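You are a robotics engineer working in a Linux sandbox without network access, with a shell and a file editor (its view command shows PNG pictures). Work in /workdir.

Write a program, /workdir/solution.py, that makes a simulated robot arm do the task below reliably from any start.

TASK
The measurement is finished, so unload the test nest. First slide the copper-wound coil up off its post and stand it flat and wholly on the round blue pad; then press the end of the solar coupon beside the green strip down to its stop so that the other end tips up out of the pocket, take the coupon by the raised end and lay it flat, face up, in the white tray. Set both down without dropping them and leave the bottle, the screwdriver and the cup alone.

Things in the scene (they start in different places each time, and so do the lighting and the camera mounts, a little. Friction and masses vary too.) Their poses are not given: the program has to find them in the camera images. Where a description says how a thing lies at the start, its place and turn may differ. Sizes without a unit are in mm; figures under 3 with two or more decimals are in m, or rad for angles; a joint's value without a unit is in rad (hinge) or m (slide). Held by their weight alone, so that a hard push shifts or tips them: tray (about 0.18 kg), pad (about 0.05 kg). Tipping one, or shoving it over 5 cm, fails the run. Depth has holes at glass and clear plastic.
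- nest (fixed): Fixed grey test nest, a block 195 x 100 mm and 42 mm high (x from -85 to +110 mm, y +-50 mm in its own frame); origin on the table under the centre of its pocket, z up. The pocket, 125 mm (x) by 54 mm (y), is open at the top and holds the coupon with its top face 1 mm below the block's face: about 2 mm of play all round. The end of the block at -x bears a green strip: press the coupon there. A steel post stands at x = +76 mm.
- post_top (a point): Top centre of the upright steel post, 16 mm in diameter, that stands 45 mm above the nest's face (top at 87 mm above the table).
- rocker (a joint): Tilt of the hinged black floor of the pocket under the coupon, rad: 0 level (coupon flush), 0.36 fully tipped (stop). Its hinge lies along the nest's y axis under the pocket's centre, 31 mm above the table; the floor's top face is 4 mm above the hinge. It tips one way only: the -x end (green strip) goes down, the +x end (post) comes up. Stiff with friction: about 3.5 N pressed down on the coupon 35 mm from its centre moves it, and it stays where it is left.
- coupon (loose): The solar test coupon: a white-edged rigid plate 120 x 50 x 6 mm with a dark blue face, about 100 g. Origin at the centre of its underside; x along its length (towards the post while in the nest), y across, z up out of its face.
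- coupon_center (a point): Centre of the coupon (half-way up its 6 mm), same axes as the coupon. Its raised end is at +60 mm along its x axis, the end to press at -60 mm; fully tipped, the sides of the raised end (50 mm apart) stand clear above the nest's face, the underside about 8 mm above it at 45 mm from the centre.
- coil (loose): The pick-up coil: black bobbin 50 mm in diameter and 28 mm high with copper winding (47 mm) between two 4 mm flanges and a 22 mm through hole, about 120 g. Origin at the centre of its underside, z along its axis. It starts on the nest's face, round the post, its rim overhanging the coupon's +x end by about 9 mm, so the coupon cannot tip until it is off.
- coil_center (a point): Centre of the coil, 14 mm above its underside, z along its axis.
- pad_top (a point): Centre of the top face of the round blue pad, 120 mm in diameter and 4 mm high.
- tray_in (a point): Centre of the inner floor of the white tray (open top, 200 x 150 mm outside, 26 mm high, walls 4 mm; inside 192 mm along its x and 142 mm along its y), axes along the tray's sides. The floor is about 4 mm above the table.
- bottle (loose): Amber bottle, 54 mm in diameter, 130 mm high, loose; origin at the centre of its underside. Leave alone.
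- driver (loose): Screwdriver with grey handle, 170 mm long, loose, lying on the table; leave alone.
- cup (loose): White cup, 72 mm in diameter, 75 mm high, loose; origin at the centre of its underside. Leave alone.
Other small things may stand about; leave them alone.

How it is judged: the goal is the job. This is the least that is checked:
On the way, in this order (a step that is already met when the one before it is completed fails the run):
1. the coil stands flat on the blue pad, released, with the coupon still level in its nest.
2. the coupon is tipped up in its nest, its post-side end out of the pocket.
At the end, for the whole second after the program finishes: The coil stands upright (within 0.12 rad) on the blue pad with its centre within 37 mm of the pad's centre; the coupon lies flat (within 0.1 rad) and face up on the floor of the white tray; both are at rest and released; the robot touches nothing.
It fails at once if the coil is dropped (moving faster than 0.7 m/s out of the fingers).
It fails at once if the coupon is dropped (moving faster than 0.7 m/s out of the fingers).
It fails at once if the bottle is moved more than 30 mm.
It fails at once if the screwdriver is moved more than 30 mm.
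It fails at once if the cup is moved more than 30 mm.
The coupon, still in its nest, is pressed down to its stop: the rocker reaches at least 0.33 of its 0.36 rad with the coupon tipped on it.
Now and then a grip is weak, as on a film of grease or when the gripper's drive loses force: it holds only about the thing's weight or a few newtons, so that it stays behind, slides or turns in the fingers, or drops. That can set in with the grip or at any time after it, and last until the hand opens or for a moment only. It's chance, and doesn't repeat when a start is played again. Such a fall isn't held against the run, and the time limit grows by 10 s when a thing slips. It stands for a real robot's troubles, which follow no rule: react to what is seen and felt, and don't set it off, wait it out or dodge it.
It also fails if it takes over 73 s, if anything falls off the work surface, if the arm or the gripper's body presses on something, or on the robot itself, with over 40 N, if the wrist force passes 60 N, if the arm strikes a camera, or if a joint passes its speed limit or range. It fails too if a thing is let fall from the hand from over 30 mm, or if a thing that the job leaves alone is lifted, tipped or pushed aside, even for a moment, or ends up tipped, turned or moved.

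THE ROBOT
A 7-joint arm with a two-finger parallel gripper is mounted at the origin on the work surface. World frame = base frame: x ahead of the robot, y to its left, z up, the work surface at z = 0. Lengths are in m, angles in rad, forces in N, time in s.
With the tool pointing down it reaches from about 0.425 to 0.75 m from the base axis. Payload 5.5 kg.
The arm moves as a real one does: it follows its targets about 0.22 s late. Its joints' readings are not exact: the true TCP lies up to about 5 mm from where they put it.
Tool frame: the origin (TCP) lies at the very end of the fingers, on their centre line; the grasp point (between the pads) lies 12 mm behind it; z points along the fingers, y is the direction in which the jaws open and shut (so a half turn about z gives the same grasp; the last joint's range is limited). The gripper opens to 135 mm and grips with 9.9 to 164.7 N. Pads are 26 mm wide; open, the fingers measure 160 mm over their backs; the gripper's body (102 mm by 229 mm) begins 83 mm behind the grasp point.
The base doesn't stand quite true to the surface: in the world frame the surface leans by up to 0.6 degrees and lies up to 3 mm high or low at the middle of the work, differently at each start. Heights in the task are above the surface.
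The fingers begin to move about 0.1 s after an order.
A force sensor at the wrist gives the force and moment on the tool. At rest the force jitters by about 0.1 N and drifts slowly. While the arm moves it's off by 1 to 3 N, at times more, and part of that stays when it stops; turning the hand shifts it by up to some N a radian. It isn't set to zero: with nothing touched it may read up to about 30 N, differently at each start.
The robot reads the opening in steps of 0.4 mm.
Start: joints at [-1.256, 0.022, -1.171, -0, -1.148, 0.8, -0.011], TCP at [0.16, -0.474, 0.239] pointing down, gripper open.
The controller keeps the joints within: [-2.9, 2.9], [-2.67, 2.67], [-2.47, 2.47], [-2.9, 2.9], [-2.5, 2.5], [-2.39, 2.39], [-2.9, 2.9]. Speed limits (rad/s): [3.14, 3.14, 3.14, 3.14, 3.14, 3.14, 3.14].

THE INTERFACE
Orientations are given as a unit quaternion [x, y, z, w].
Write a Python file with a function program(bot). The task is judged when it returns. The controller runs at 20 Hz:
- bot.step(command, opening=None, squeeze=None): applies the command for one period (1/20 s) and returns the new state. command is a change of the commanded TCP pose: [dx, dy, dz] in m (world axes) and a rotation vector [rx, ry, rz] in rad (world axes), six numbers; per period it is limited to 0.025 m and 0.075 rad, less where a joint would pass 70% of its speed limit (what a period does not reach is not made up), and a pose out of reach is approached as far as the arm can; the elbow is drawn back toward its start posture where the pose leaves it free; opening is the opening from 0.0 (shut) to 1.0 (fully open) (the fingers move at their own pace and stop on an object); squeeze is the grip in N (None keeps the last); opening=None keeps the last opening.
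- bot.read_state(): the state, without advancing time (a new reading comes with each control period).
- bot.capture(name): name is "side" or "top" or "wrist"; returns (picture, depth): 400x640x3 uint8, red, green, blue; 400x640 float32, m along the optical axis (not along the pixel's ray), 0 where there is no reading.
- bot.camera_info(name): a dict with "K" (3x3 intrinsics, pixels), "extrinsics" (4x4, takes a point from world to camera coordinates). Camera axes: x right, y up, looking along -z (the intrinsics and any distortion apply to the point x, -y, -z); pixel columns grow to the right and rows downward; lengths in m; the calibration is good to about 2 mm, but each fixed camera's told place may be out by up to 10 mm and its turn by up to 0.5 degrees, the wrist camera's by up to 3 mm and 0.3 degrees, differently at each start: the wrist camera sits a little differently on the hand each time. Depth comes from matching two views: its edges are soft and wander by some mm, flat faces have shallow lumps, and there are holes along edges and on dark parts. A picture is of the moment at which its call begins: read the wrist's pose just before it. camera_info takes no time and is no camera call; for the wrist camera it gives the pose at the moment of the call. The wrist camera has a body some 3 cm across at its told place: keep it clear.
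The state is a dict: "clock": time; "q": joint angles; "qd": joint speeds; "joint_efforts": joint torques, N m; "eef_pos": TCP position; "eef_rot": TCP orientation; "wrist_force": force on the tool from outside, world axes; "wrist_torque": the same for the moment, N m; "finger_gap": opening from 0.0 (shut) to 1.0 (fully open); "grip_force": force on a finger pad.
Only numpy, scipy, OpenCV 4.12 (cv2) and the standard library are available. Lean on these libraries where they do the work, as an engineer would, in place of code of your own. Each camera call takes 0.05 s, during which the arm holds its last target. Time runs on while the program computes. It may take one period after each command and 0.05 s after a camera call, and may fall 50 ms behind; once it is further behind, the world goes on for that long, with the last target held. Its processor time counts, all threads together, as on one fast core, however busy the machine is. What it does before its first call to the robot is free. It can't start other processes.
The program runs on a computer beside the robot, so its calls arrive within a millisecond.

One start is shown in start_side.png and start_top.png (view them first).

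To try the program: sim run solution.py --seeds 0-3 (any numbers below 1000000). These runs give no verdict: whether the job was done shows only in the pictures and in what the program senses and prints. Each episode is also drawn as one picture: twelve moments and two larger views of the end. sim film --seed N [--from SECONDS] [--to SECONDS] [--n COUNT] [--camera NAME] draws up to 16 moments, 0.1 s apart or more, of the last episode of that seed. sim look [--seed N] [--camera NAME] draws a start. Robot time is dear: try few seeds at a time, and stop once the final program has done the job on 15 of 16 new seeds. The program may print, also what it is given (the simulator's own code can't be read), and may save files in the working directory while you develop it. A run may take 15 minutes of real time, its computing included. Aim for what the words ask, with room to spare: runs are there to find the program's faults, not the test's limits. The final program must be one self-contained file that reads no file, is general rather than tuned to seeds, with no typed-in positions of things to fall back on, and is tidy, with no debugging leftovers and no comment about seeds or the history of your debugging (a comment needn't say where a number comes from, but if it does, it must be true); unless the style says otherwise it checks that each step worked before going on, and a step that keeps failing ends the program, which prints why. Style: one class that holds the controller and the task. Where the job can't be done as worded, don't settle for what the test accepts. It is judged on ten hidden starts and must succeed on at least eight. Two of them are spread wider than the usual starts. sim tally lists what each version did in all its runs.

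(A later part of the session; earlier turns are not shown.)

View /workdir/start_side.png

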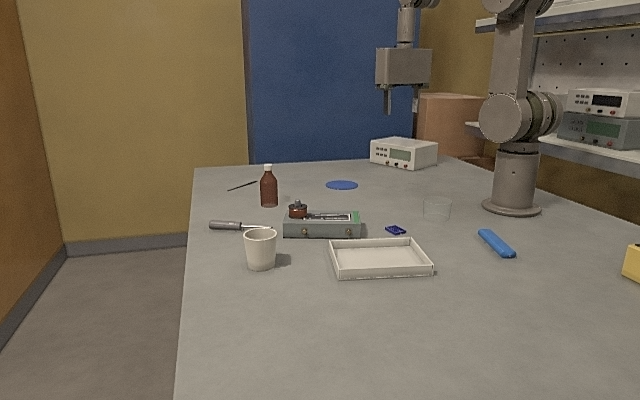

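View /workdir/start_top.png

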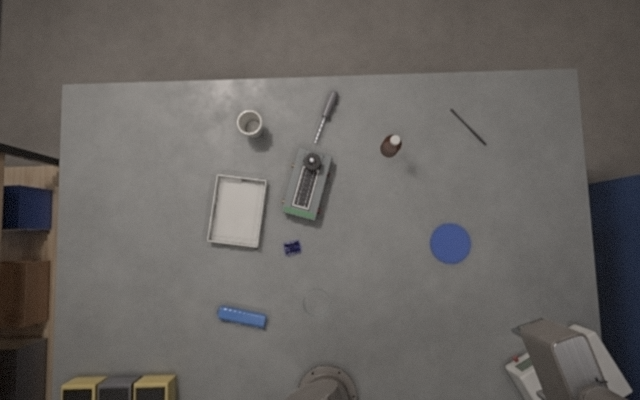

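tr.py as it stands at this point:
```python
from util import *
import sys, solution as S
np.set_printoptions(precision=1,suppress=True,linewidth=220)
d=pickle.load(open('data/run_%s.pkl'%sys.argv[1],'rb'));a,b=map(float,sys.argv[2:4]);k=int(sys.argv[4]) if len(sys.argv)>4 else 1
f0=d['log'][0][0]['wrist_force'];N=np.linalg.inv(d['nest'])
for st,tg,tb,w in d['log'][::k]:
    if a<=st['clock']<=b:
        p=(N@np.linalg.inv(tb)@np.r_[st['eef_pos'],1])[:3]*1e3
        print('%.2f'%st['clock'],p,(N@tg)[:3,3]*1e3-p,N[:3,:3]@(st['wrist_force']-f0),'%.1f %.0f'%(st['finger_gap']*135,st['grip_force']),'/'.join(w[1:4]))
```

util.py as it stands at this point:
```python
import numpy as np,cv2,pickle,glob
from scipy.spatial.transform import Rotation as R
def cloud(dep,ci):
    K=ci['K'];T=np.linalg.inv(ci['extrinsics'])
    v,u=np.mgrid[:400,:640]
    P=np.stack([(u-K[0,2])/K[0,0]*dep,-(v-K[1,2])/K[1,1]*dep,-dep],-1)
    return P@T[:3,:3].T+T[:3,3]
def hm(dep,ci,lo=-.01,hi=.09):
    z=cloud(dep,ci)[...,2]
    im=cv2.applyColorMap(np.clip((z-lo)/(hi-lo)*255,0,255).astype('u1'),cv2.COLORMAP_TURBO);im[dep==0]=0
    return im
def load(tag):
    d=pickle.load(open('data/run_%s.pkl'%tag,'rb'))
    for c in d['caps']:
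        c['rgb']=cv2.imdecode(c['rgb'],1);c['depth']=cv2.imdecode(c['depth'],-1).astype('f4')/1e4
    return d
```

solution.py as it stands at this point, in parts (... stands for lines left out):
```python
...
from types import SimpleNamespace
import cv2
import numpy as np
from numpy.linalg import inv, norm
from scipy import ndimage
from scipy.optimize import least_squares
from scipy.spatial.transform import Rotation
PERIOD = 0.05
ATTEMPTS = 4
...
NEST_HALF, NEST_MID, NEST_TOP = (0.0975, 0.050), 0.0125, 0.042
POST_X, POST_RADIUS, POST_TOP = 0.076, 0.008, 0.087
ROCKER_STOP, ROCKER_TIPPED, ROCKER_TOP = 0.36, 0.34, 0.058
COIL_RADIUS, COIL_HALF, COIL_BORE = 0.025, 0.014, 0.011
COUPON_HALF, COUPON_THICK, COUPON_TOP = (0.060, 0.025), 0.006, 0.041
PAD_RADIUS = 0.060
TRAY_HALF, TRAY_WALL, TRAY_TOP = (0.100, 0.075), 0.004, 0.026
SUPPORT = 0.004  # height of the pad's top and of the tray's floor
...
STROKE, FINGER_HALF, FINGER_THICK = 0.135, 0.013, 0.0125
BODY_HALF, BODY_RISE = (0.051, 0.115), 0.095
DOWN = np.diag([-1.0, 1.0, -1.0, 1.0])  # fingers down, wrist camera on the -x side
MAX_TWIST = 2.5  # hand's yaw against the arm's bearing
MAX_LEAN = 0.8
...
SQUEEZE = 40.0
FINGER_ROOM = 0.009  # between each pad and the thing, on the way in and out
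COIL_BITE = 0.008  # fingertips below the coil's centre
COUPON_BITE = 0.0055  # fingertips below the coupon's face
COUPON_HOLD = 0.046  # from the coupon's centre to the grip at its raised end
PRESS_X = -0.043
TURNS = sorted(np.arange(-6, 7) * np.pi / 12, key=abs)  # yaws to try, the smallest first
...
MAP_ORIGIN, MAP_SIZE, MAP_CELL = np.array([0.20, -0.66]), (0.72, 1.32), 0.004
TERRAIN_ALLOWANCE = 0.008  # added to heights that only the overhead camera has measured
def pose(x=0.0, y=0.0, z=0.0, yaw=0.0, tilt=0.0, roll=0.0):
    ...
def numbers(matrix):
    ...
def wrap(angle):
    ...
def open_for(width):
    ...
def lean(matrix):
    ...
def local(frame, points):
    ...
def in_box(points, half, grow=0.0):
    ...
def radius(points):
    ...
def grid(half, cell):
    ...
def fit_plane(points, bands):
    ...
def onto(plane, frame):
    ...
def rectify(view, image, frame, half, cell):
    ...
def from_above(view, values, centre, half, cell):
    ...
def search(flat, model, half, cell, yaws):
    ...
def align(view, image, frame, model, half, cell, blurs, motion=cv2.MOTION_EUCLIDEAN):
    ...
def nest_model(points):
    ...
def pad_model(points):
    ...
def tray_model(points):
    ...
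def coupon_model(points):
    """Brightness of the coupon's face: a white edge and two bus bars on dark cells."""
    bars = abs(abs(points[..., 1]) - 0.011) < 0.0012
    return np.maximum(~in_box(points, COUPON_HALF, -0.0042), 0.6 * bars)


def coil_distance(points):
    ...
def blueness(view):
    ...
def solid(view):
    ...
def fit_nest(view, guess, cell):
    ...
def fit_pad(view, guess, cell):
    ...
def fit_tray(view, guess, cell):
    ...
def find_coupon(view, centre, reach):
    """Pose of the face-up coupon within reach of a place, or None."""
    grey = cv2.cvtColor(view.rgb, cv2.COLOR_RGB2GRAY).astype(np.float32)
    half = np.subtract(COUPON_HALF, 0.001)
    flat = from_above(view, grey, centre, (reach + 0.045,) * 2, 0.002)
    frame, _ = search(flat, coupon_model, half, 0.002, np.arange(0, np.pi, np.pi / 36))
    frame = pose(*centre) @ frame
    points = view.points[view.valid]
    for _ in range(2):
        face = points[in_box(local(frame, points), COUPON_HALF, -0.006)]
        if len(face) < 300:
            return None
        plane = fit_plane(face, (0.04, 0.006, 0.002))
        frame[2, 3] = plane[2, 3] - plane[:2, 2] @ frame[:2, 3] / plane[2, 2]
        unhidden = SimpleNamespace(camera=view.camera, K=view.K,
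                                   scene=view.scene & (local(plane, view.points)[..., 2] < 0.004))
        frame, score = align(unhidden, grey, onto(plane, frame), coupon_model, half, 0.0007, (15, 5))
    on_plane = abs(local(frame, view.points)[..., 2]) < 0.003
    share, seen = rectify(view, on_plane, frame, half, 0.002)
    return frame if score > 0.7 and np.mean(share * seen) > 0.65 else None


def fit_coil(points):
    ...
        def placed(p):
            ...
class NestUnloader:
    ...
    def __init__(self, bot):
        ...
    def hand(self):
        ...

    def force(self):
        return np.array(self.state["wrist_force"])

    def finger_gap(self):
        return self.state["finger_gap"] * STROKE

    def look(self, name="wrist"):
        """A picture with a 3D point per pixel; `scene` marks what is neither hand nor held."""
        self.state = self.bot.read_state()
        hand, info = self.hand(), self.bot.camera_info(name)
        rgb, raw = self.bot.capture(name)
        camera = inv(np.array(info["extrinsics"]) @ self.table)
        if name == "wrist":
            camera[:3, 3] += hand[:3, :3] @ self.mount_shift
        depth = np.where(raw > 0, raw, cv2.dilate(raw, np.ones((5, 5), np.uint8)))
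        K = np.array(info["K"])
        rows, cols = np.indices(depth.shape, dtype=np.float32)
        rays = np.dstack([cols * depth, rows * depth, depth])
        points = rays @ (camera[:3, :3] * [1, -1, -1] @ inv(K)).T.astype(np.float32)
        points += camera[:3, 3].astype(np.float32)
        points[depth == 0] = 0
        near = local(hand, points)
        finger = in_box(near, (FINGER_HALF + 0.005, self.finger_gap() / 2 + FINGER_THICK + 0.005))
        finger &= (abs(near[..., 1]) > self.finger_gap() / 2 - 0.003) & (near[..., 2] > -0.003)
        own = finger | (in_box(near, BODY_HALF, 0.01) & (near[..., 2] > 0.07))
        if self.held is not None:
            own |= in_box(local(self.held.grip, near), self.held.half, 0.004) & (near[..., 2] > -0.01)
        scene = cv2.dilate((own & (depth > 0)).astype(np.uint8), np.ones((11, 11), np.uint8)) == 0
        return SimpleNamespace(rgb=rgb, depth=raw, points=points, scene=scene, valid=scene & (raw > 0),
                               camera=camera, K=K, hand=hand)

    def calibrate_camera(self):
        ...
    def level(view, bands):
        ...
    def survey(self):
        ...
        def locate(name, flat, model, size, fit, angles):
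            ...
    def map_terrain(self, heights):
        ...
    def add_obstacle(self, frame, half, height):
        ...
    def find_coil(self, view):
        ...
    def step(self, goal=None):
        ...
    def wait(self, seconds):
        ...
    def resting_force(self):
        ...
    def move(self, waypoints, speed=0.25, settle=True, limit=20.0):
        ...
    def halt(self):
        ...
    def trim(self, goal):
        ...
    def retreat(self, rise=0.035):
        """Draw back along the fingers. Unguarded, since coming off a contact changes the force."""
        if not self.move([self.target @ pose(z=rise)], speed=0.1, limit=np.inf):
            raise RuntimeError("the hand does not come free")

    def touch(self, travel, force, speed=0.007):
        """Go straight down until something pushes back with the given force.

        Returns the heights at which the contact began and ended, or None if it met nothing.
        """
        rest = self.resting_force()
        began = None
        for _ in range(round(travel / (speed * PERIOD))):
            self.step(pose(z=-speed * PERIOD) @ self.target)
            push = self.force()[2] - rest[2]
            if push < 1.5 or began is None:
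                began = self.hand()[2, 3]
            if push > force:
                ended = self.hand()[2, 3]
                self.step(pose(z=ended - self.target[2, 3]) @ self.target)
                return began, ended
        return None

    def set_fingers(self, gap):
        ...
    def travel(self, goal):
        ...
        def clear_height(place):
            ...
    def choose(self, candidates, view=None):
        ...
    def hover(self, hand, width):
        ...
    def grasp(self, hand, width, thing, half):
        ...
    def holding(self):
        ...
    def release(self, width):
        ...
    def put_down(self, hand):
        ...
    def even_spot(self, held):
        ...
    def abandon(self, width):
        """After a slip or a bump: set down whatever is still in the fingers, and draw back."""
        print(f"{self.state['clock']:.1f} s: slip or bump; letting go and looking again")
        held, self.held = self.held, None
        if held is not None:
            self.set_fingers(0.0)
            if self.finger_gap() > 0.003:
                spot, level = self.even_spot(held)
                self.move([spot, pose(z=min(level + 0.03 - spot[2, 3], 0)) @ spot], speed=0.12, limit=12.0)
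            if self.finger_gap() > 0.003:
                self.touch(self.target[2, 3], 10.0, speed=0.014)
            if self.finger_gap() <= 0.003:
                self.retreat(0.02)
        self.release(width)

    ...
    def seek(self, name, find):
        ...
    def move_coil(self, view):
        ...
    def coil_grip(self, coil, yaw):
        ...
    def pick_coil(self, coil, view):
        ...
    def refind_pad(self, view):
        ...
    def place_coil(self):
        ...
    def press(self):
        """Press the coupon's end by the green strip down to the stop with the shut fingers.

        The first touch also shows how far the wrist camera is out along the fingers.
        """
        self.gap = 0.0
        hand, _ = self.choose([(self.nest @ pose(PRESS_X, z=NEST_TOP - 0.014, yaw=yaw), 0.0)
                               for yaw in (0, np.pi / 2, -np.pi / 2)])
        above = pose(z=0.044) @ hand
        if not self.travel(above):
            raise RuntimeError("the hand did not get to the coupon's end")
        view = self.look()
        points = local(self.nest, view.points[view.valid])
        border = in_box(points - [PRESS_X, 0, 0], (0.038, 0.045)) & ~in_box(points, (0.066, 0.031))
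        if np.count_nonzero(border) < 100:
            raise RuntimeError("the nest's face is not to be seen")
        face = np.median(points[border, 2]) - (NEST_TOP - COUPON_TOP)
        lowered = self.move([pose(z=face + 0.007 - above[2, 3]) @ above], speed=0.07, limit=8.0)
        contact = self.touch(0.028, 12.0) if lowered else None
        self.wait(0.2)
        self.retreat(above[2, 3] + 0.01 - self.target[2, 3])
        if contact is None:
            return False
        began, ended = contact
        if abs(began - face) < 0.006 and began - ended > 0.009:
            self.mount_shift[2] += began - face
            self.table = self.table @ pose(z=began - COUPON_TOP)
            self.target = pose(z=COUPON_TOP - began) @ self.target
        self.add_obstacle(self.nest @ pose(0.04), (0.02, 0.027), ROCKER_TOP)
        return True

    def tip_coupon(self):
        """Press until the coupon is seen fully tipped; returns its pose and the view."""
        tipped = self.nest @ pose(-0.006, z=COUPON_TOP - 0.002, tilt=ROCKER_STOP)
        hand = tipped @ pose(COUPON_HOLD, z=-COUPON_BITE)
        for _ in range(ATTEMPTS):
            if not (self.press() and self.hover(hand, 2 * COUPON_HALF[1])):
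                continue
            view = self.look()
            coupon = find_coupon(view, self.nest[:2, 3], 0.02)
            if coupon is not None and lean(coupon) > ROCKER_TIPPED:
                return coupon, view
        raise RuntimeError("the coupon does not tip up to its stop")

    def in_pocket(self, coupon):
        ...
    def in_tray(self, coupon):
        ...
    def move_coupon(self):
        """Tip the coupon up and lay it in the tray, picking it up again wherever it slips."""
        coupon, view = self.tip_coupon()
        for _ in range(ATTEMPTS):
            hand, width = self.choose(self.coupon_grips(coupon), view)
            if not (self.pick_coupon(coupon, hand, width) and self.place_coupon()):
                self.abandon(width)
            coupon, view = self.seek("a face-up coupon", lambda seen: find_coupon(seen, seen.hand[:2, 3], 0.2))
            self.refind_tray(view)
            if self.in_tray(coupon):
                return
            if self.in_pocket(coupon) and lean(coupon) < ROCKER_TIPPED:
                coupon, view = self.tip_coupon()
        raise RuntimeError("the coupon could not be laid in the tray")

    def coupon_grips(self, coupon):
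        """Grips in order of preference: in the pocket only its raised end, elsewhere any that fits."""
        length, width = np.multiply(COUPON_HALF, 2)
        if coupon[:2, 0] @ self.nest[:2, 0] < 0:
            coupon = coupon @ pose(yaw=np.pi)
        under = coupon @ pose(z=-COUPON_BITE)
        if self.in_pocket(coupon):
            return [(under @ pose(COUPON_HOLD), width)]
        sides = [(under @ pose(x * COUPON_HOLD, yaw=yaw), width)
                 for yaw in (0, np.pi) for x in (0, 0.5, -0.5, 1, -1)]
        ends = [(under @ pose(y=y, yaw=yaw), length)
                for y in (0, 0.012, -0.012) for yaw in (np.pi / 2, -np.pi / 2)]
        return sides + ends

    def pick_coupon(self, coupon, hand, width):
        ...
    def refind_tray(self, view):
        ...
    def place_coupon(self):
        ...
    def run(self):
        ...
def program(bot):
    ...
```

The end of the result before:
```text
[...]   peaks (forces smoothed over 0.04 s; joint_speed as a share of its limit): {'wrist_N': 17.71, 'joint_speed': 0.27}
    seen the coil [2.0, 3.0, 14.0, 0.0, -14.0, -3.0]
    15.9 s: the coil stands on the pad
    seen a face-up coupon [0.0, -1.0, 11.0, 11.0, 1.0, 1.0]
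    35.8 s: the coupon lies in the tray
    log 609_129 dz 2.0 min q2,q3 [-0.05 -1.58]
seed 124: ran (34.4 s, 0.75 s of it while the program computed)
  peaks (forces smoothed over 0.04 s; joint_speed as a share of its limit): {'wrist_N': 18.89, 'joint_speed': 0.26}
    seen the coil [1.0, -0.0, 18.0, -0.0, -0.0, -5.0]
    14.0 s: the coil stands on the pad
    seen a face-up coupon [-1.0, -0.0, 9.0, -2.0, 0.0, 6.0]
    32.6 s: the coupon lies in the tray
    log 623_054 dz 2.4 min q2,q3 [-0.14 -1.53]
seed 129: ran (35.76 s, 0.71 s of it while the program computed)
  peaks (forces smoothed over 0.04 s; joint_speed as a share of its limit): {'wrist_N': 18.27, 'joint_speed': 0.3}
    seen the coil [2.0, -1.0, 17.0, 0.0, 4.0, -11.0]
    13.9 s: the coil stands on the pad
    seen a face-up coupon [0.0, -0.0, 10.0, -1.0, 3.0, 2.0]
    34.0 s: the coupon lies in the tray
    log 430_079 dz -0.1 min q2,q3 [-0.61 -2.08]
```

```bash
cd /workdir; python3 tr.py 455_107 26.2 33 2; sim film --seed 113 --from 26 --to 33.5 --n 16 --camera wrist
```

```text
26.22 [38.1 -0.9 50.1] [-0.1  0.8 -0.5] [-3.  -0.7 -0.5] 63.8 0 wait/set_fingers/grasp
26.32 [38.6 -1.1 50.3] [-0.5  0.9 -0.7] [-2.8 -0.2 -0.6] 55.3 0 set_fingers/grasp/pick_coupon
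26.42 [38.6 -1.1 50.3] [-0.5  0.9 -0.7] [-2.7 -0.3 -0.7] 54.2 0 set_fingers/grasp/pick_coupon
26.52 [38.6 -1.1 50.3] [-0.5  0.9 -0.7] [-2.9 -0.3 -0.8] 54.2 0 wait/set_fingers/grasp
26.62 [38.8 -1.1 50.4] [-0.7  0.9 -0.7] [-2.7 -0.3 -0.9] 49.4 40 wait/set_fingers/grasp
26.77 [39.  -1.1 50.5] [-0.7  0.9  0.2] [-3.  -0.2 -0.9] 49.4 40 move/pick_coupon/move_coupon
26.92 [39.  -1.1 50.5] [2.2 0.9 7.5] [-3.1 -0.2 -1.1] 49.4 38 move/pick_coupon/move_coupon
27.02 [39.1 -1.1 50.8] [ 5.2  0.9 12.2] [-3.1 -0.5 -2.2] 49.4 38 move/pick_coupon/move_coupon
27.17 [42.  -1.1 57.8] [ 4.   1.  13.8] [-3.  -0.2 -2.1] 49.4 38 move/pick_coupon/move_coupon
27.32 [46.7 -1.1 68.1] [-0.7  0.9  6.4] [-3.3 -0.  -0.5] 49.0 38 wait/set_fingers/abandon
27.42 [47.4 -0.8 72.5] [-1.4  0.6  2.1] [-3.  -0.5 -1.3] 49.0 38 wait/set_fingers/abandon
27.52 [46.8 -0.6 74. ] [-0.8  0.5  0.6] [-3.1 -0.3 -1.1] 49.0 38 set_fingers/abandon/move_coupon
27.62 [46.6 -0.6 74.6] [-0.6  0.5 -0.1] [-3.  -0.2 -1.4] 49.0 38 move/abandon/move_coupon
27.72 [46.4 -0.6 74.9] [-0.4  0.5 -0.3] [-3.3 -0.  -1.5] 49.0 38 move/abandon/move_coupon
27.82 [46.3 -0.6 75. ] [-0.3  0.5 -0.5] [-3.  -0.  -1.5] 48.7 38 move/abandon/move_coupon
27.92 [46.3 -0.6 75.1] [-0.3  0.5 -0.5] [-3.  -0.1 -1.6] 48.7 38 move/abandon/move_coupon
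28.02 [46.2 -0.6 75.1] [-0.2  0.5 -0.6] [-3.  -0.1 -1.6] 48.7 38 move/abandon/move_coupon
28.12 [46.2 -0.6 75.1] [-0.2  0.5 -0.6] [-3.   0.  -1.6] 48.7 38 resting_force/touch/abandon
28.22 [46.2 -0.6 75.1] [-0.2  0.5 -1.2] [-3.   0.1 -1.6] 48.7 38 touch/abandon/move_coupon
28.32 [46.2 -0.6 75.1] [-0.2  0.5 -2.6] [-3.  -0.  -1.6] 48.7 38 touch/abandon/move_coupon
28.42 [46.2 -0.6 75.1] [-0.2  0.5 -4. ] [-3.  -0.  -1.7] 48.7 38 touch/abandon/move_coupon
28.52 [46.  -0.6 74.7] [-0.   0.5 -5.1] [-2.9 -0.2 -1.4] 48.7 38 touch/abandon/move_coupon
28.62 [45.8 -0.6 74.2] [ 0.2  0.5 -5.9] [-1.7 -0.3  0.1] 48.7 38 touch/abandon/move_coupon
28.72 [44.  -0.5 71.6] [ 2.   0.4 -4.8] [-3.2 -0.3 -1.3] 48.7 38 touch/abandon/move_coupon
28.82 [44.1 -0.6 69.4] [ 1.9  0.4 -3.9] [-3.1 -0.3 -1.5] 48.7 38 touch/abandon/move_coupon
28.92 [45.1 -0.7 67.8] [ 0.9  0.5 -3.8] [-3.  -0.4 -1.1] 48.7 38 touch/abandon/move_coupon
29.02 [45.5 -0.7 66.3] [ 0.5  0.6 -3.6] [-2.9 -0.2 -1.3] 48.7 38 touch/abandon/move_coupon
29.12 [45.8 -0.7 64.9] [ 0.2  0.6 -3.6] [-2.7 -0.4 -0.6] 12.5 0 touch/abandon/move_coupon
29.22 [45.9 -0.8 63.4] [ 0.1  0.6 -3.6] [-2.9  0.  -0.6] 1.5 0 touch/abandon/move_coupon
29.32 [46.  -0.8 61.9] [ 0.   0.7 -3.5] [-2.9  0.  -0.6] 0.4 0 touch/abandon/move_coupon
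29.42 [46.  -0.8 60.5] [-0.   0.7 -3.5] [-2.9 -0.3 -0.3] 0.4 0 touch/abandon/move_coupon
29.52 [46.1 -0.8 59.1] [-0.1  0.7 -3.5] [-2.9 -1.  -0.5] 0.4 0 touch/abandon/move_coupon
29.62 [46.4 -0.9 58. ] [-0.4  0.7 -3.8] [-3.7 -0.3  3.8] 0.4 2 touch/abandon/move_coupon
29.72 [47.  -0.9 57.1] [-1.   0.8 -4.3] [-3.8 -1.   6. ] 0.4 3 touch/abandon/move_coupon
29.82 [47.7 -1.  56.2] [-1.7  0.9 -4.8] [-2.9 -1.2  6.9] 0.4 4 touch/abandon/move_coupon
29.92 [48.4 -1.1 55.3] [-2.4  0.9 -5.2] [-1.7 -1.6  7.5] 0.4 4 touch/abandon/move_coupon
30.02 [49.  -1.1 54.3] [-3.   1.  -5.6] [-0.6 -1.6  8.2] 0.4 4 touch/abandon/move_coupon
30.12 [49.6 -1.2 53.2] [-3.6  1.  -6. ] [ 0.3 -1.4  8.1] 0.4 4 touch/abandon/move_coupon
30.22 [50.1 -1.2 52.1] [-4.1  1.1 -6.3] [ 1.2 -1.7  8.2] 0.4 4 touch/abandon/move_coupon
30.32 [50.6 -1.3 51. ] [-4.6  1.1 -6.6] [ 2.5 -2.7  8.4] 0.4 4 touch/abandon/move_coupon
30.42 [50.8 -1.3 50.2] [-5.4  1.2  2.4] [ 2.  -3.9  7.3] 0.4 3 move/retreat/abandon
30.52 [50.8 -1.3 50.2] [-8.3  1.2 10.2] [ 2.1 -3.8  7.2] 0.4 4 move/retreat/abandon
30.62 [49.2 -1.2 50.3] [-9.7  1.1 17.9] [-0.5  0.2 -1.3] 0.4 0 move/retreat/abandon
30.72 [41.8 -0.6 53.8] [-2.8  0.5 15.9] [-3.6  0.2 -1. ] 0.4 0 move/retreat/abandon
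30.82 [40.4  0.2 61.3] [-1.4 -0.3  8.5] [-2.9  0.5  0.3] 0.4 0 move/retreat/abandon
30.92 [40.1  0.3 66. ] [-1.1 -0.4  3.7] [-3.  -0.2 -0.6] 0.4 0 move/retreat/abandon
31.02 [39.6  0.4 68.2] [-0.7 -0.5  1.5] [-2.8 -0.2 -0.5] 0.4 0 move/retreat/abandon
31.12 [39.4  0.4 69.3] [-0.5 -0.5  0.5] [-2.9 -0.4 -0.6] 0.4 0 wait/set_fingers/release
31.22 [39.3  0.4 69.8] [-0.4 -0.5 -0.1] [-3.4 -0.4 -0.4] 4.8 0 wait/set_fingers/release
31.32 [39.3  0.4 70. ] [-0.3 -0.5 -0.3] [-3.1 -0.5 -0.5] 22.5 0 set_fingers/release/abandon
31.42 [39.2  0.4 70.2] [-0.3 -0.5 -0.4] [-3.2 -0.3 -0.6] 42.0 0 set_fingers/release/abandon
31.52 [39.2  0.4 70.2] [-0.2 -0.5 -0.5] [-3.2 -0.4 -0.4] 53.4 0 set_fingers/release/abandon
31.62 [39.2  0.4 70.2] [-0.2 -0.5 -0.5] [-3.2 -0.3 -0.5] 54.9 0 set_fingers/release/abandon
31.72 [39.1  0.4 70.4] [-1.9 -0.5  4.1] [-3.  -0.3 -0.8] 54.9 0 move/retreat/release
31.82 [38.4  0.5 72. ] [-4.7 -0.5 11.7] [-2.6 -0.1 -1. ] 54.9 0 move/retreat/release
31.92 [36.4  0.4 77.2] [-6.2 -0.4 15.9] [-2.   0.1 -1. ] 54.9 0 move/retreat/release
32.02 [33.7  0.1 84.9] [-6.5 -0.2 16.1] [-3.4  0.3 -0.7] 54.9 0 move/retreat/release
32.12 [30.9 -0.1 93. ] [-4.2  0.   9.5] [-3.   0.2 -0. ] 54.9 0 move/retreat/release
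32.22 [28.9 -0.2 98.7] [-2.2  0.1  3.8] [-3.6 -0.2  0. ] 54.9 0 move/retreat/release
32.32 [ 27.8  -0.2 101.3] [-1.1  0.2  1.2] [-3.5 -0.1 -0.1] 54.9 0 move/retreat/release
32.42 [ 27.2  -0.2 102.3] [-0.5  0.2  0.2] [-3.  -0.5 -0.7] 54.9 0 move/retreat/release
32.52 [ 26.9  -0.2 102.7] [ 0.2  0.2 -0.2] [-3.1 -0.6 -0.8] 54.9 0 move/travel/seek
32.62 [ 27.3  -0.2 104.6] [ 2.   0.2 -2. ] [-3.1 -0.  -0.5] 54.9 0 move/travel/seek
32.72 [ 27.3  -0.2 106. ] [ 5.9  0.1 -2.4] [-3.2  0.1 -0.6] 54.9 0 move/travel/seek
32.82 [ 27.9  -0.1 106.2] [10.8  0.  -0.7] [-4.4  0.3 -0.5] 54.9 0 move/travel/seek
32.92 [ 32.1   0.4 108.5] [11.1 -0.5 -0.7] [-3.  -0.  -1.1] 54.9 0 move/travel/seek
picture: /workdir/pics/part_3_113.png
```

```bash
cd /workdir; python3 - <<'E'
s=open('solution.py').read()
def rep(a,b):
    global s
    assert s.count(a)>=1,a
    s=s.replace(a,b)
rep("""        Returns the heights at which the contact began and ended, or None if it met nothing.
""","""        Returns the heights at which the contact began and ended, or None if it met nothing or
        lost what was in the fingers.
""")
rep("""        began = None
        for _ in range(round(travel / (speed * PERIOD))):
""","""        began, loaded = None, not self.empty()
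        for _ in range(round(travel / (speed * PERIOD))):
            if loaded and self.empty():
                break
""")
rep("""    def look(self""","""    def empty(self):
        return self.finger_gap() < 0.003

    def look(self""")
rep("if self.finger_gap() > 0.003:","if not self.empty():")
rep("if self.finger_gap() <= 0.003:","if self.empty():")
rep("""        above = pose(z=0.044) @ hand
        if not self.travel(above):
            raise RuntimeError("the hand did not get to the coupon's end")
""","""        above = pose(z=0.044) @ hand
        if not (self.travel(above) and self.empty()):
            raise RuntimeError("the shut fingers did not get to the coupon's end")
""")
open('solution.py','w').write(s)
E
. ./mk.sh; F(){ grep -v -e printed -e drawn -e ' run$' -e 'coil stands'; }
mk coupon "['weak']" "(-0.05,0.08)"; sed -i "s/'weak':0.00045/'weak':0.00052/" dev.py; sim run dev.py --seeds 30-32 | F
mk coupon "['drop']" "(0.35,0.6)"; sed -i 's/return sides + ends/return ends/' dev.py; sim run dev.py --seeds 33-34 | F
mk coil "['weak']" "(-0.1,0.1)"; sed -i "s/'weak':0.00045/'weak':0.0021/" dev.py; sim run dev.py --seeds 35-36 | F
```

```text
seed 30: ran (50.97 s, 1.42 s of it while the program computed)
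  peaks (forces smoothed over 0.04 s; joint_speed as a share of its limit): {'wrist_N': 27.04, 'joint_speed': 0.41}
    INJECT plan ('coupon', np.str_('weak'), -0.021187481663728892)
    seen the coil [1.0, -1.0, 19.0, 0.0, 3.0, -6.0]
    INJECT at 26.07 [ 1. -1. 66.]
    26.3 s: slip or bump; letting go and looking again
    seen a face-up coupon [12.0, 229.0, 40.0, 439.0, 361.0, 3.0]
    seen a face-up coupon [-1.0, -1.0, 9.0, -4.0, 2.0, 5.0]
    49.1 s: the coupon lies in the tray
    log 428_068 dz 0.9 min q2,q3 [-0.56 -2.06]
seed 31: ran (56.48 s, 1.12 s of it while the program computed)
  peaks (forces smoothed over 0.04 s; joint_speed as a share of its limit): {'wrist_N': 21.85, 'joint_speed': 0.28}
    INJECT plan ('coupon', np.str_('weak'), 0.06484705702640653)
    6.7 s: slip or bump; letting go and looking again
    seen the coil [168.0, 309.0, 56.0, 0.0, 9.0, -3.0]
    seen the coil [4.0, -0.0, 19.0, -0.0, 4.0, 1.0]
    INJECT at 36.84 [-45.  17.  81.]
    37.1 s: slip or bump; letting go and looking again
    seen a face-up coupon [-186.0, 351.0, 6.0, 63.0, 1.0, 2.0]
    seen a face-up coupon [0.0, -0.0, 6.0, -3.0, 0.0, 6.0]
    54.5 s: the coupon lies in the tray
    log 578_093 dz -0.8 min q2,q3 [-0.15 -1.73]
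seed 32: ran (46.4 s, 1.55 s of it while the program computed)
  peaks (forces smoothed over 0.04 s; joint_speed as a share of its limit): {'wrist_N': 23.06, 'joint_speed': 0.33}
    INJECT plan ('coupon', np.str_('weak'), 0.05165706834319175)
    10.2 s: slip or bump; letting go and looking again
    seen the coil [6.0, 4.0, 18.0, 0.0, 0.0, 4.0]
    INJECT at 28.93 [-28.  21.  82.]
    29.2 s: slip or bump; letting go and looking again
    seen a face-up coupon [-12.0, -129.0, 6.0, 147.0, -0.0, -1.0]
    36.4 s: slip or bump; letting go and looking again
    seen a face-up coupon [-9.0, -126.0, 6.0, 144.0, 3.0, 2.0]
    39.5 s: slip or bump; letting go and looking again
    seen a face-up coupon [-8.0, -125.0, 6.0, 149.0, 3.0, 5.0]
    42.6 s: slip or bump; letting go and looking again
    seen a face-up coupon [-9.0, -126.0, 6.0, 145.0, 4.0, 8.0]
    44.6 s: stopped, the coupon could not be laid in the tray
    log 574_055 dz -1.8 min q2,q3 [-0.19 -1.74]
seed 33: ran (44.72 s, 1.02 s of it while the program computed)
  peaks (forces smoothed over 0.04 s; joint_speed as a share of its limit): {'wrist_N': 17.99, 'joint_speed': 0.36}
    INJECT plan ('coupon', np.str_('drop'), 0.39650457922595295)
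    seen the coil [-0.0, -0.0, 18.0, 0.0, -9.0, 3.0]
    INJECT at 27.88 [-11. 122.  54.]
    28.1 s: slip or bump; letting go and looking again
    seen a face-up coupon [-30.0, -117.0, 5.0, -41.0, -4.0, -5.0]
    seen a face-up coupon [0.0, -1.0, 9.0, -1.0, 0.0, -4.0]
    42.9 s: the coupon lies in the tray
    log 522_050 dz 2.0 min q2,q3 [-0.3  -1.86]
seed 34: ran (46.15 s, 1.1 s of it while the program computed)
  peaks (forces smoothed over 0.04 s; joint_speed as a share of its limit): {'wrist_N': 17.17, 'joint_speed': 0.36}
    INJECT plan ('coupon', np.str_('drop'), 0.414905072403599)
    seen the coil [1.0, 1.0, 19.0, -0.0, -3.0, 4.0]
    INJECT at 29.07 [-13. 162.  44.]
    29.3 s: slip or bump; letting go and looking again
    seen a face-up coupon [-72.0, -144.0, 5.0, -37.0, -3.0, -5.0]
    seen a face-up coupon [-0.0, -0.0, 8.0, 1.0, -6.0, -7.0]
    44.3 s: the coupon lies in the tray
    log 596_081 dz -1.8 min q2,q3 [-0.08 -1.67]
seed 35: ran (46.75 s, 0.85 s of it while the program computed)
  peaks (forces smoothed over 0.04 s; joint_speed as a share of its limit): {'wrist_N': 25.9, 'joint_speed': 0.29}
    INJECT plan ('coil', np.str_('weak'), -0.07403774268473029)
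    INJECT at 7.04 [76. -0. 87.]
    7.3 s: slip or bump; letting go and looking again
    seen the coil [111.0, 314.0, 56.0, 0.0, 2.0, 0.0]
    seen the coil [-0.0, -1.0, 17.0, 0.0, -5.0, 2.0]
    seen a face-up coupon [1.0, 1.0, 10.0, -2.0, 2.0, 4.0]
    44.9 s: the coupon lies in the tray
    log 442_022 dz 1.3 min q2,q3 [-0.52 -2.02]
seed 36: ran (61.23 s, 1.43 s of it while the program computed)
  peaks (forces smoothed over 0.04 s; joint_speed as a share of its limit): {'wrist_N': 18.37, 'joint_speed': 0.37}
    INJECT plan ('coil', np.str_('weak'), 0.01403067268732068)
    INJECT at 7.83 [ 67.  11. 116.]
    seen the coil [2.0, -1.0, 16.0, -0.0, 0.0, -14.0]
    27.7 s: slip or bump; letting go and looking again
    seen a face-up coupon [70.0, -294.0, 40.0, -370.0, -342.0, -1.0]
    36.9 s: slip or bump; letting go and looking again
    seen a face-up coupon [71.0, -290.0, 40.0, -381.0, -337.0, -3.0]
    seen a face-up coupon [-0.0, 1.0, 11.0, 1.0, -3.0, -3.0]
    59.3 s: the coupon lies in the tray
    log 479_073 dz -0.1 min q2,q3 [-0.39 -1.94]
```

```bash
cd /workdir; T(){ echo "== $@"; python3 tr.py "$@"; }; T 574_055 34.6 36.8 3; T 574_055 9.5 10.4 2; T 578_093 6 6.9 2; T 479_073 26.8 28 2; T 479_073 35.9 37.2 2; python3 -c "
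from util import *
e=load('574_055')
I=[c['rgb'] for c in e['caps'] if c['where'][1] in('pick_coupon','seek') and c['state']['clock']>30][:3]
cv2.imwrite('m.png',np.hstack(I)[...,::-1])"
```

View /workdir/m.png

```text
== 574_055 34.6 36.8 3
34.71 [ 50.3  23.  101.1] [-9.1  8.8 -2.1] [ 2.5 -0.   0.5] 126.8 0 move/travel/hover
34.86 [44.5 28.7 98.9] [-9.7  9.4  0.1] [2.4 0.7 0.2] 134.5 0 move/travel/hover
35.01 [38.4 35.  98.4] [-9.9  9.6  0.6] [ 2.8  1.3 -0.8] 134.9 0 move/travel/hover
35.16 [32.1 41.3 98.3] [-10.    9.7   0.7] [2.6 1.  0.3] 134.9 0 move/travel/hover
35.31 [25.8 47.7 98.4] [-10.1   9.8   0.6] [ 3.5  2.3 -0.1] 134.9 0 move/travel/hover
35.46 [19.5 54.2 98.4] [-10.1   9.8  -0.5] [1.9 2.5 0.9] 134.9 0 move/travel/hover
35.61 [13.3 60.6 97.3] [-10.2   9.7  -7.6] [2.3 2.2 0.7] 134.9 0 move/travel/hover
35.76 [ 7.1 67.1 91.3] [ -9.7   9.1 -17.9] [1.6 2.1 2. ] 134.9 0 move/travel/hover
35.91 [ 1.2 73.  78.7] [ -7.    6.4 -18.4] [1.8 2.8 1. ] 134.9 0 move/travel/hover
36.06 [-4.  77.1 65.6] [ -2.3   3.  -10. ] [ 1.5  2.3 -1.2] 134.9 0 move/travel/hover
36.21 [-6.6 78.8 58.2] [ 0.2  1.2 -2.5] [ 1.   2.5 -0.3] 134.9 0 move/travel/hover
36.36 [-6.6 79.3 56.5] [ 0.2  0.8 -0.9] [1.5 2.7 0.3] 134.9 0 move/travel/hover
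36.61 [-6.5 80.1 56.3] [ 0.1 -0.  -0.6] [1.8 2.4 0.5] 134.9 0 wait/set_fingers/release
36.76 [-6.5 80.1 56.3] [ 0.1 -0.  -0.6] [2.  2.5 0.3] 125.7 0 set_fingers/release/abandon
== 574_055 9.5 10.4 2
9.54 [ -70.1 -114.6   50.2] [-32.5 -24.6 -10.5] [ 0.9 -1.5 -1.8] 47.9 40 move/travel/place_coil
9.64 [ -84.3 -125.8   46.2] [-34.1 -25.7  -6.6] [ 1.2  1.5 -1.3] 47.9 40 move/travel/place_coil
9.79 [-107.2 -143.5   43.4] [-34.8 -26.5  -3.8] [ 2.3  0.7 -1.7] 47.9 40 move/travel/place_coil
9.94 [-131.1 -162.3   42.7] [-34.5 -26.2  -3. ] [ 0.1  0.5 -1.6] 47.9 40 move/travel/place_coil
10.04 [-146.3 -174.3   42.5] [-35.1 -26.5  -2.8] [ 1.3 -0.1 -0.4] 48.3 14 move/travel/place_coil
10.19 [-169.6 -192.3   42.4] [-29.7 -22.5  -2.7] [ 2.1  0.7 -1.1] 47.9 40 move/travel/place_coil
10.34 [-189.8 -207.9   42.3] [-13.2  -9.7  -2.6] [ 0.1 -0.8 -1.4] 47.9 40 wait/set_fingers/abandon
== 578_093 6 6.9 2
6.00 [78.1 -0.8 47.5] [-0.7  0.7 -0.5] [-1.7 -0.1  0.2] 54.2 0 wait/set_fingers/grasp
6.10 [78.1 -0.8 47.4] [-0.8  0.7 -0.5] [-1.7 -0.2  0.2] 48.7 40 wait/set_fingers/grasp
6.25 [78.1 -0.8 47.4] [-0.7  0.7  0.5] [-1.8  0.1 -0. ] 47.9 23 move/pick_coil/move_coil
6.40 [77.4 -0.8 47.3] [-0.1  0.8  8.6] [-1.3  0.3  0.6] 48.7 9 move/pick_coil/move_coil
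6.50 [76.6 -0.8 47.4] [ 0.7  0.8 14.6] [-2.3  0.2 -2.4] 48.7 9 move/pick_coil/move_coil
6.65 [77.1 -0.7 53.2] [ 0.2  0.7 17.8] [-2.2 -0.2 -1.6] 47.9 40 move/pick_coil/move_coil
6.80 [76.4 -0.7 62.4] [ 0.9  0.6 11.6] [-1.9 -0.1 -1.8] 47.9 40 wait/set_fingers/abandon
6.90 [77.2 -0.6 68.5] [0.1 0.5 5.5] [-1.5 -0.  -1.3] 47.9 40 wait/set_fingers/abandon
== 479_073 26.8 28 2
26.88 [37.8 -0.9 50.1] [-0.4  0.7 -0.5] [0.6 1.  0.9] 54.2 0 set_fingers/grasp/pick_coupon
26.98 [37.9 -0.9 50.1] [-0.4  0.7 -0.5] [0.7 1.  1.1] 54.2 0 wait/set_fingers/grasp
27.08 [37.9 -0.8 50.1] [-0.5  0.7 -0.5] [0.6 0.8 1.3] 49.4 40 wait/set_fingers/grasp
27.23 [37.9 -0.8 50.1] [-0.3  0.7  0.4] [0.5 1.5 1.3] 49.4 40 move/pick_coupon/move_coupon
27.38 [37.8 -0.6 50.1] [2.8 0.5 7.7] [1.3 0.7 1. ] 49.4 30 move/pick_coupon/move_coupon
27.48 [38.3 -0.4 50.6] [ 5.7  0.3 12.1] [ 0.4  0.8 -0.7] 49.4 30 move/pick_coupon/move_coupon
27.63 [42.7  0.  58.1] [ 3.3 -0.2 13. ] [-0.1  1.1 -0.7] 49.4 30 move/pick_coupon/move_coupon
27.78 [46.7  0.7 67.9] [-0.8 -0.8  6.2] [ 1.3  0.8 -0.2] 49.4 40 wait/set_fingers/abandon
27.88 [47.7  0.7 72.2] [-1.7 -0.9  1.9] [ 0.9  1.4 -0.2] 49.4 40 wait/set_fingers/abandon
27.98 [47.   0.2 73.6] [-1.  -0.3  0.5] [ 0.4  0.9 -0.6] 49.4 40 set_fingers/abandon/move_coupon
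== 479_073 35.9 37.2 2
35.90 [38.2  0.  49.7] [-0.2  0.3 -0.5] [0.8 0.9 0.7] 63.8 0 wait/set_fingers/grasp
36.00 [38.3  0.  49.6] [-0.2  0.3 -0.5] [1.  0.9 0.7] 55.3 0 set_fingers/grasp/pick_coupon
36.10 [38.3  0.1 49.6] [-0.3  0.2 -0.5] [0.7 1.  0.7] 54.2 0 set_fingers/grasp/pick_coupon
36.20 [38.4  0.1 49.6] [-0.3  0.2 -0.4] [0.7 1.  0.6] 54.2 0 wait/set_fingers/grasp
36.30 [38.4  0.1 49.6] [-0.4  0.2 -0.4] [0.4 0.7 0.7] 49.4 40 wait/set_fingers/grasp
36.45 [38.4  0.1 49.6] [-0.2  0.2  0.5] [0.9 1.1 0.7] 49.8 9 move/pick_coupon/move_coupon
36.60 [38.4  0.1 49.6] [2.8 0.2 7.8] [0.7 1.1 0.6] 49.8 2 move/pick_coupon/move_coupon
36.70 [39.3 -0.4 50.3] [ 5.2  0.7 12.1] [ 0.2  0.7 -1. ] 49.8 2 move/pick_coupon/move_coupon
36.85 [43.7 -1.  58.3] [ 2.5  1.2 12.7] [ 0.3  0.9 -0.2] 32.1 0 move/pick_coupon/move_coupon
37.00 [48.2 -1.  68.3] [-2.   1.2  5.7] [1.4 1.  0.7] 1.5 0 wait/set_fingers/abandon
37.10 [48.9 -1.4 72.5] [-2.7  1.7  1.5] [1.  1.6 1.1] 0.4 0 wait/set_fingers/abandon
37.20 [47.9 -1.  73.8] [-1.7  1.3  0.1] [0.6 1.2 0.1] 0.4 0 set_fingers/abandon/move_coupon
```

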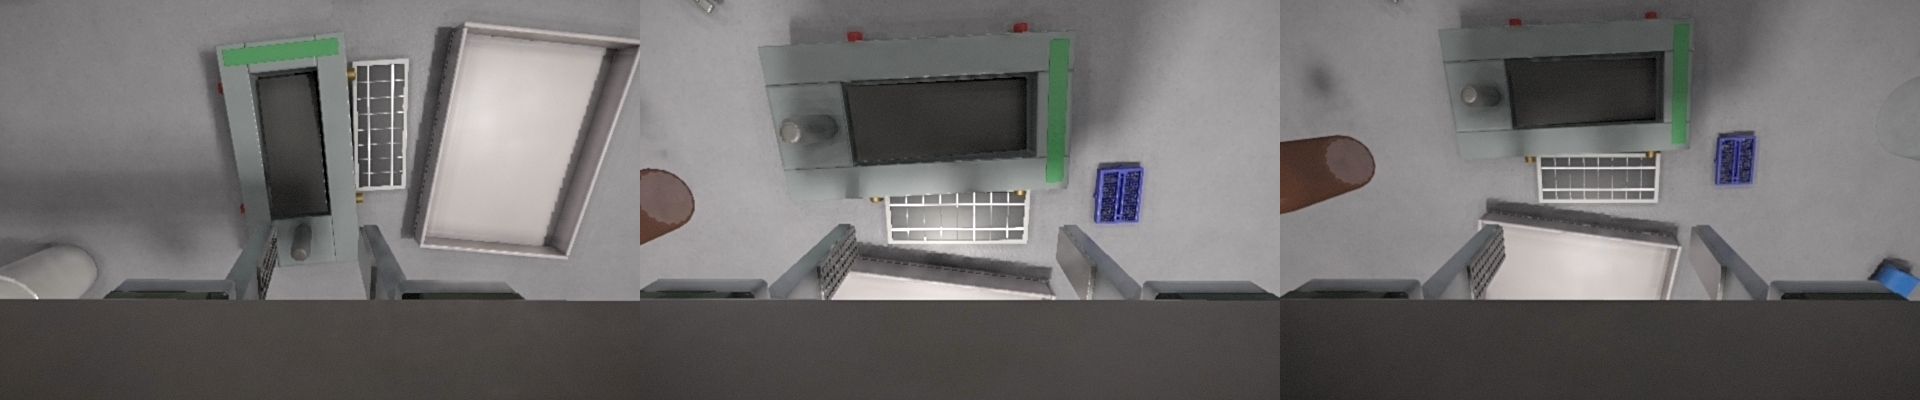

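```bash
cd /workdir; cat > ev.py <<'E'
from util import *
import sys,importlib
S=importlib.import_module(sys.argv[1])
al=S.align;sc=[]
def align(*a):
    r=al(*a);sc.append(r[1]);return r
S.align=align
class B:
    def read_state(s): return s.c['state']
    def camera_info(s,n): return s.c['info']
    def capture(s,n): return s.c['rgb'],s.c['depth']
out={}
for f in sorted(glob.glob('data/run*')):
    d=load(f[9:-4]);b=B()
    for c in d['caps']:
        w=c['where']
        if w[0]!='look' or not(w[1] in('tip_coupon','pick_coupon') or (w[1]=='seek' and 'move_coupon' in w)):continue
        b.c=c;u=S.NestUnloader(b);u.table=c['table'];u.mount_shift=c['shift'];v=u.look();sc.clear()
        k=S.find_coupon(v,v.hand[:2,3],.2) if w[1]!='tip_coupon' else S.find_coupon(v,d['nest'][:2,3],.02)
        out[(f[9:-4],round(c['state']['clock'],1),w[1])]=(sc[-1] if sc else 0,k)
pickle.dump(out,open(sys.argv[1]+'.ev','wb'))
E
cp solution.py va.py; python3 - <<'E'
s=open('solution.py').read()
a="""    grey = cv2.cvtColor(view.rgb, cv2.COLOR_RGB2GRAY).astype(np.float32)
    half = np.subtract"""
assert a in s
open('vb.py','w').write(s.replace(a,"""    grey = cv2.cvtColor(view.rgb, cv2.COLOR_RGB2GRAY).astype(np.float32)
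    # Brightness between the darkest and the lightest nearby, which glare and shadows hardly change.
    dark = cv2.blur(cv2.erode(grey, np.ones((15, 15), np.uint8)), (7, 7))
    light = cv2.blur(cv2.dilate(grey, np.ones((45, 45), np.uint8)), (15, 15))
    grey = (grey - dark) / (light - dark + 20)
    half = np.subtract"""))
s=open('vb.py').read()
open('vc.py','w').write(s.replace("""    return np.maximum(~in_box(points, COUPON_HALF, -0.0042), 0.6 * bars)""","""    seams = abs((points[..., 0] + 0.007) % 0.014 - 0.007) < 0.0008
    return np.maximum.reduce([~in_box(points, COUPON_HALF, -0.0042), 0.6 * bars, 0.35 * seams])"""))
E
for v in va vb vc; do OMP_NUM_THREADS=1 python3 ev.py $v & done; wait; python3 - <<'E'
import pickle,numpy as np
A=[pickle.load(open(v+'.ev','rb')) for v in('va','vb','vc')]
print(len(A[0]))
for a in A: print(np.percentile([s for s,k in a.values() if k is not None],[0,5,50]),sum(k is None for s,k in a.values()))
for key in A[0]:
    r=[a[key] for a in A]
    if any(k is None or s<.76 for s,k in r) or np.abs(r[0][1]-r[2][1])[:3,3].max()>.001: print(key,[(round(s,2),None if k is None else (k[:3,3]*1e3).round(1).tolist()) for s,k in r])
E
```

```text
144
[0.70906869 0.76285197 0.84285044] 20
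[0.7617316  0.82760542 0.89199671] 12
[0.82762153 0.86741702 0.92714689] 12
('405_146', 24.7, 'tip_coupon') [(0.7, None), (0.76, [401.3, 140.7, 39.6]), (0.85, [401.3, 140.7, 39.6])]
('428_068', 32.3, 'seek') [(0.69, None), (0.84, [423.2, 64.1, 39.7]), (0.86, [423.3, 64.2, 39.7])]
('428_068', 33.6, 'seek') [(0.72, [422.8, 63.6, 39.7]), (0.86, [422.6, 63.7, 39.7]), (0.89, [422.7, 63.7, 39.8])]
('428_068', 35.4, 'seek') [(0.0, None), (0.31, None), (0.43, None)]
('428_068', 37.2, 'seek') [(0.71, [422.7, 64.3, 39.6]), (0.86, [422.5, 64.3, 39.5]), (0.89, [422.5, 64.3, 39.5])]
('448_010', 27.9, 'seek') [(0.7, None), (0.85, [441.1, 9.3, 39.3]), (0.87, [441.3, 9.3, 39.4])]
('448_010', 37.1, 'seek') [(0.31, None), (0.5, None), (0.49, None)]
('448_010', 38.3, 'seek') [(0.0, None), (0.63, None), (0.49, None)]
('448_010', 40.0, 'seek') [(0.0, None), (0.51, None), (0.5, None)]
('448_010', 41.9, 'seek') [(0.38, None), (0.61, None), (0.59, None)]
('448_010', 43.6, 'seek') [(0.0, None), (0.57, None), (0.56, None)]
('448_010', 46.0, 'seek') [(0.7, None), (0.59, None), (0.58, None)]
('481_082', 27.9, 'seek') [(0.0, None), (0.79, [474.8, 84.9, 36.4]), (0.83, [475.0, 84.8, 36.5])]
('481_082', 29.2, 'seek') [(0.69, None), (0.81, [474.8, 85.1, 36.5]), (0.84, [475.1, 85.0, 36.6])]
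('494_100', 22.4, 'tip_coupon') [(0.76, [489.5, -95.1, 39.1]), (0.87, [489.4, -94.8, 39.0]), (0.89, [489.5, -95.0, 39.0])]
('500_053', 29.6, 'seek') [(0.54, None), (0.49, None), (0.48, None)]
('500_053', 30.9, 'seek') [(0.28, None), (0.51, None), (0.5, None)]
('500_053', 32.5, 'seek') [(0.46, None), (0, None), (0, None)]
('500_053', 34.4, 'seek') [(0.62, None), (0.0, None), (0.0, None)]
('500_053', 36.2, 'pick_coupon') [(0.0, None), (0.51, None), (0.5, None)]
('529_079', 30.3, 'tip_coupon') [(0.75, [523.3, 83.6, 38.9]), (0.77, [523.4, 83.5, 39.0]), (0.87, [523.3, 83.6, 38.9])]
('574_055', 36.4, 'pick_coupon') [(0, None), (0.82, [550.2, 132.1, 6.1]), (0.85, [550.2, 132.1, 6.1])]
('574_055', 39.5, 'pick_coupon') [(0, None), (0.86, [550.2, 131.9, 6.1]), (0.88, [550.2, 131.9, 6.1])]
('574_055', 42.6, 'pick_coupon') [(0, None), (0.85, [550.2, 132.1, 6.1]), (0.86, [550.2, 132.1, 6.1])]
('596_081', 22.5, 'tip_coupon') [(0.76, [588.9, -82.1, 39.5]), (0.87, [588.9, -82.3, 39.5]), (0.91, [589.3, -82.3, 39.7])]
('596_081', 23.4, 'pick_coupon') [(0.75, [589.0, -82.5, 39.6]), (0.87, [589.1, -82.3, 39.6]), (0.92, [589.3, -82.3, 39.7])]
```

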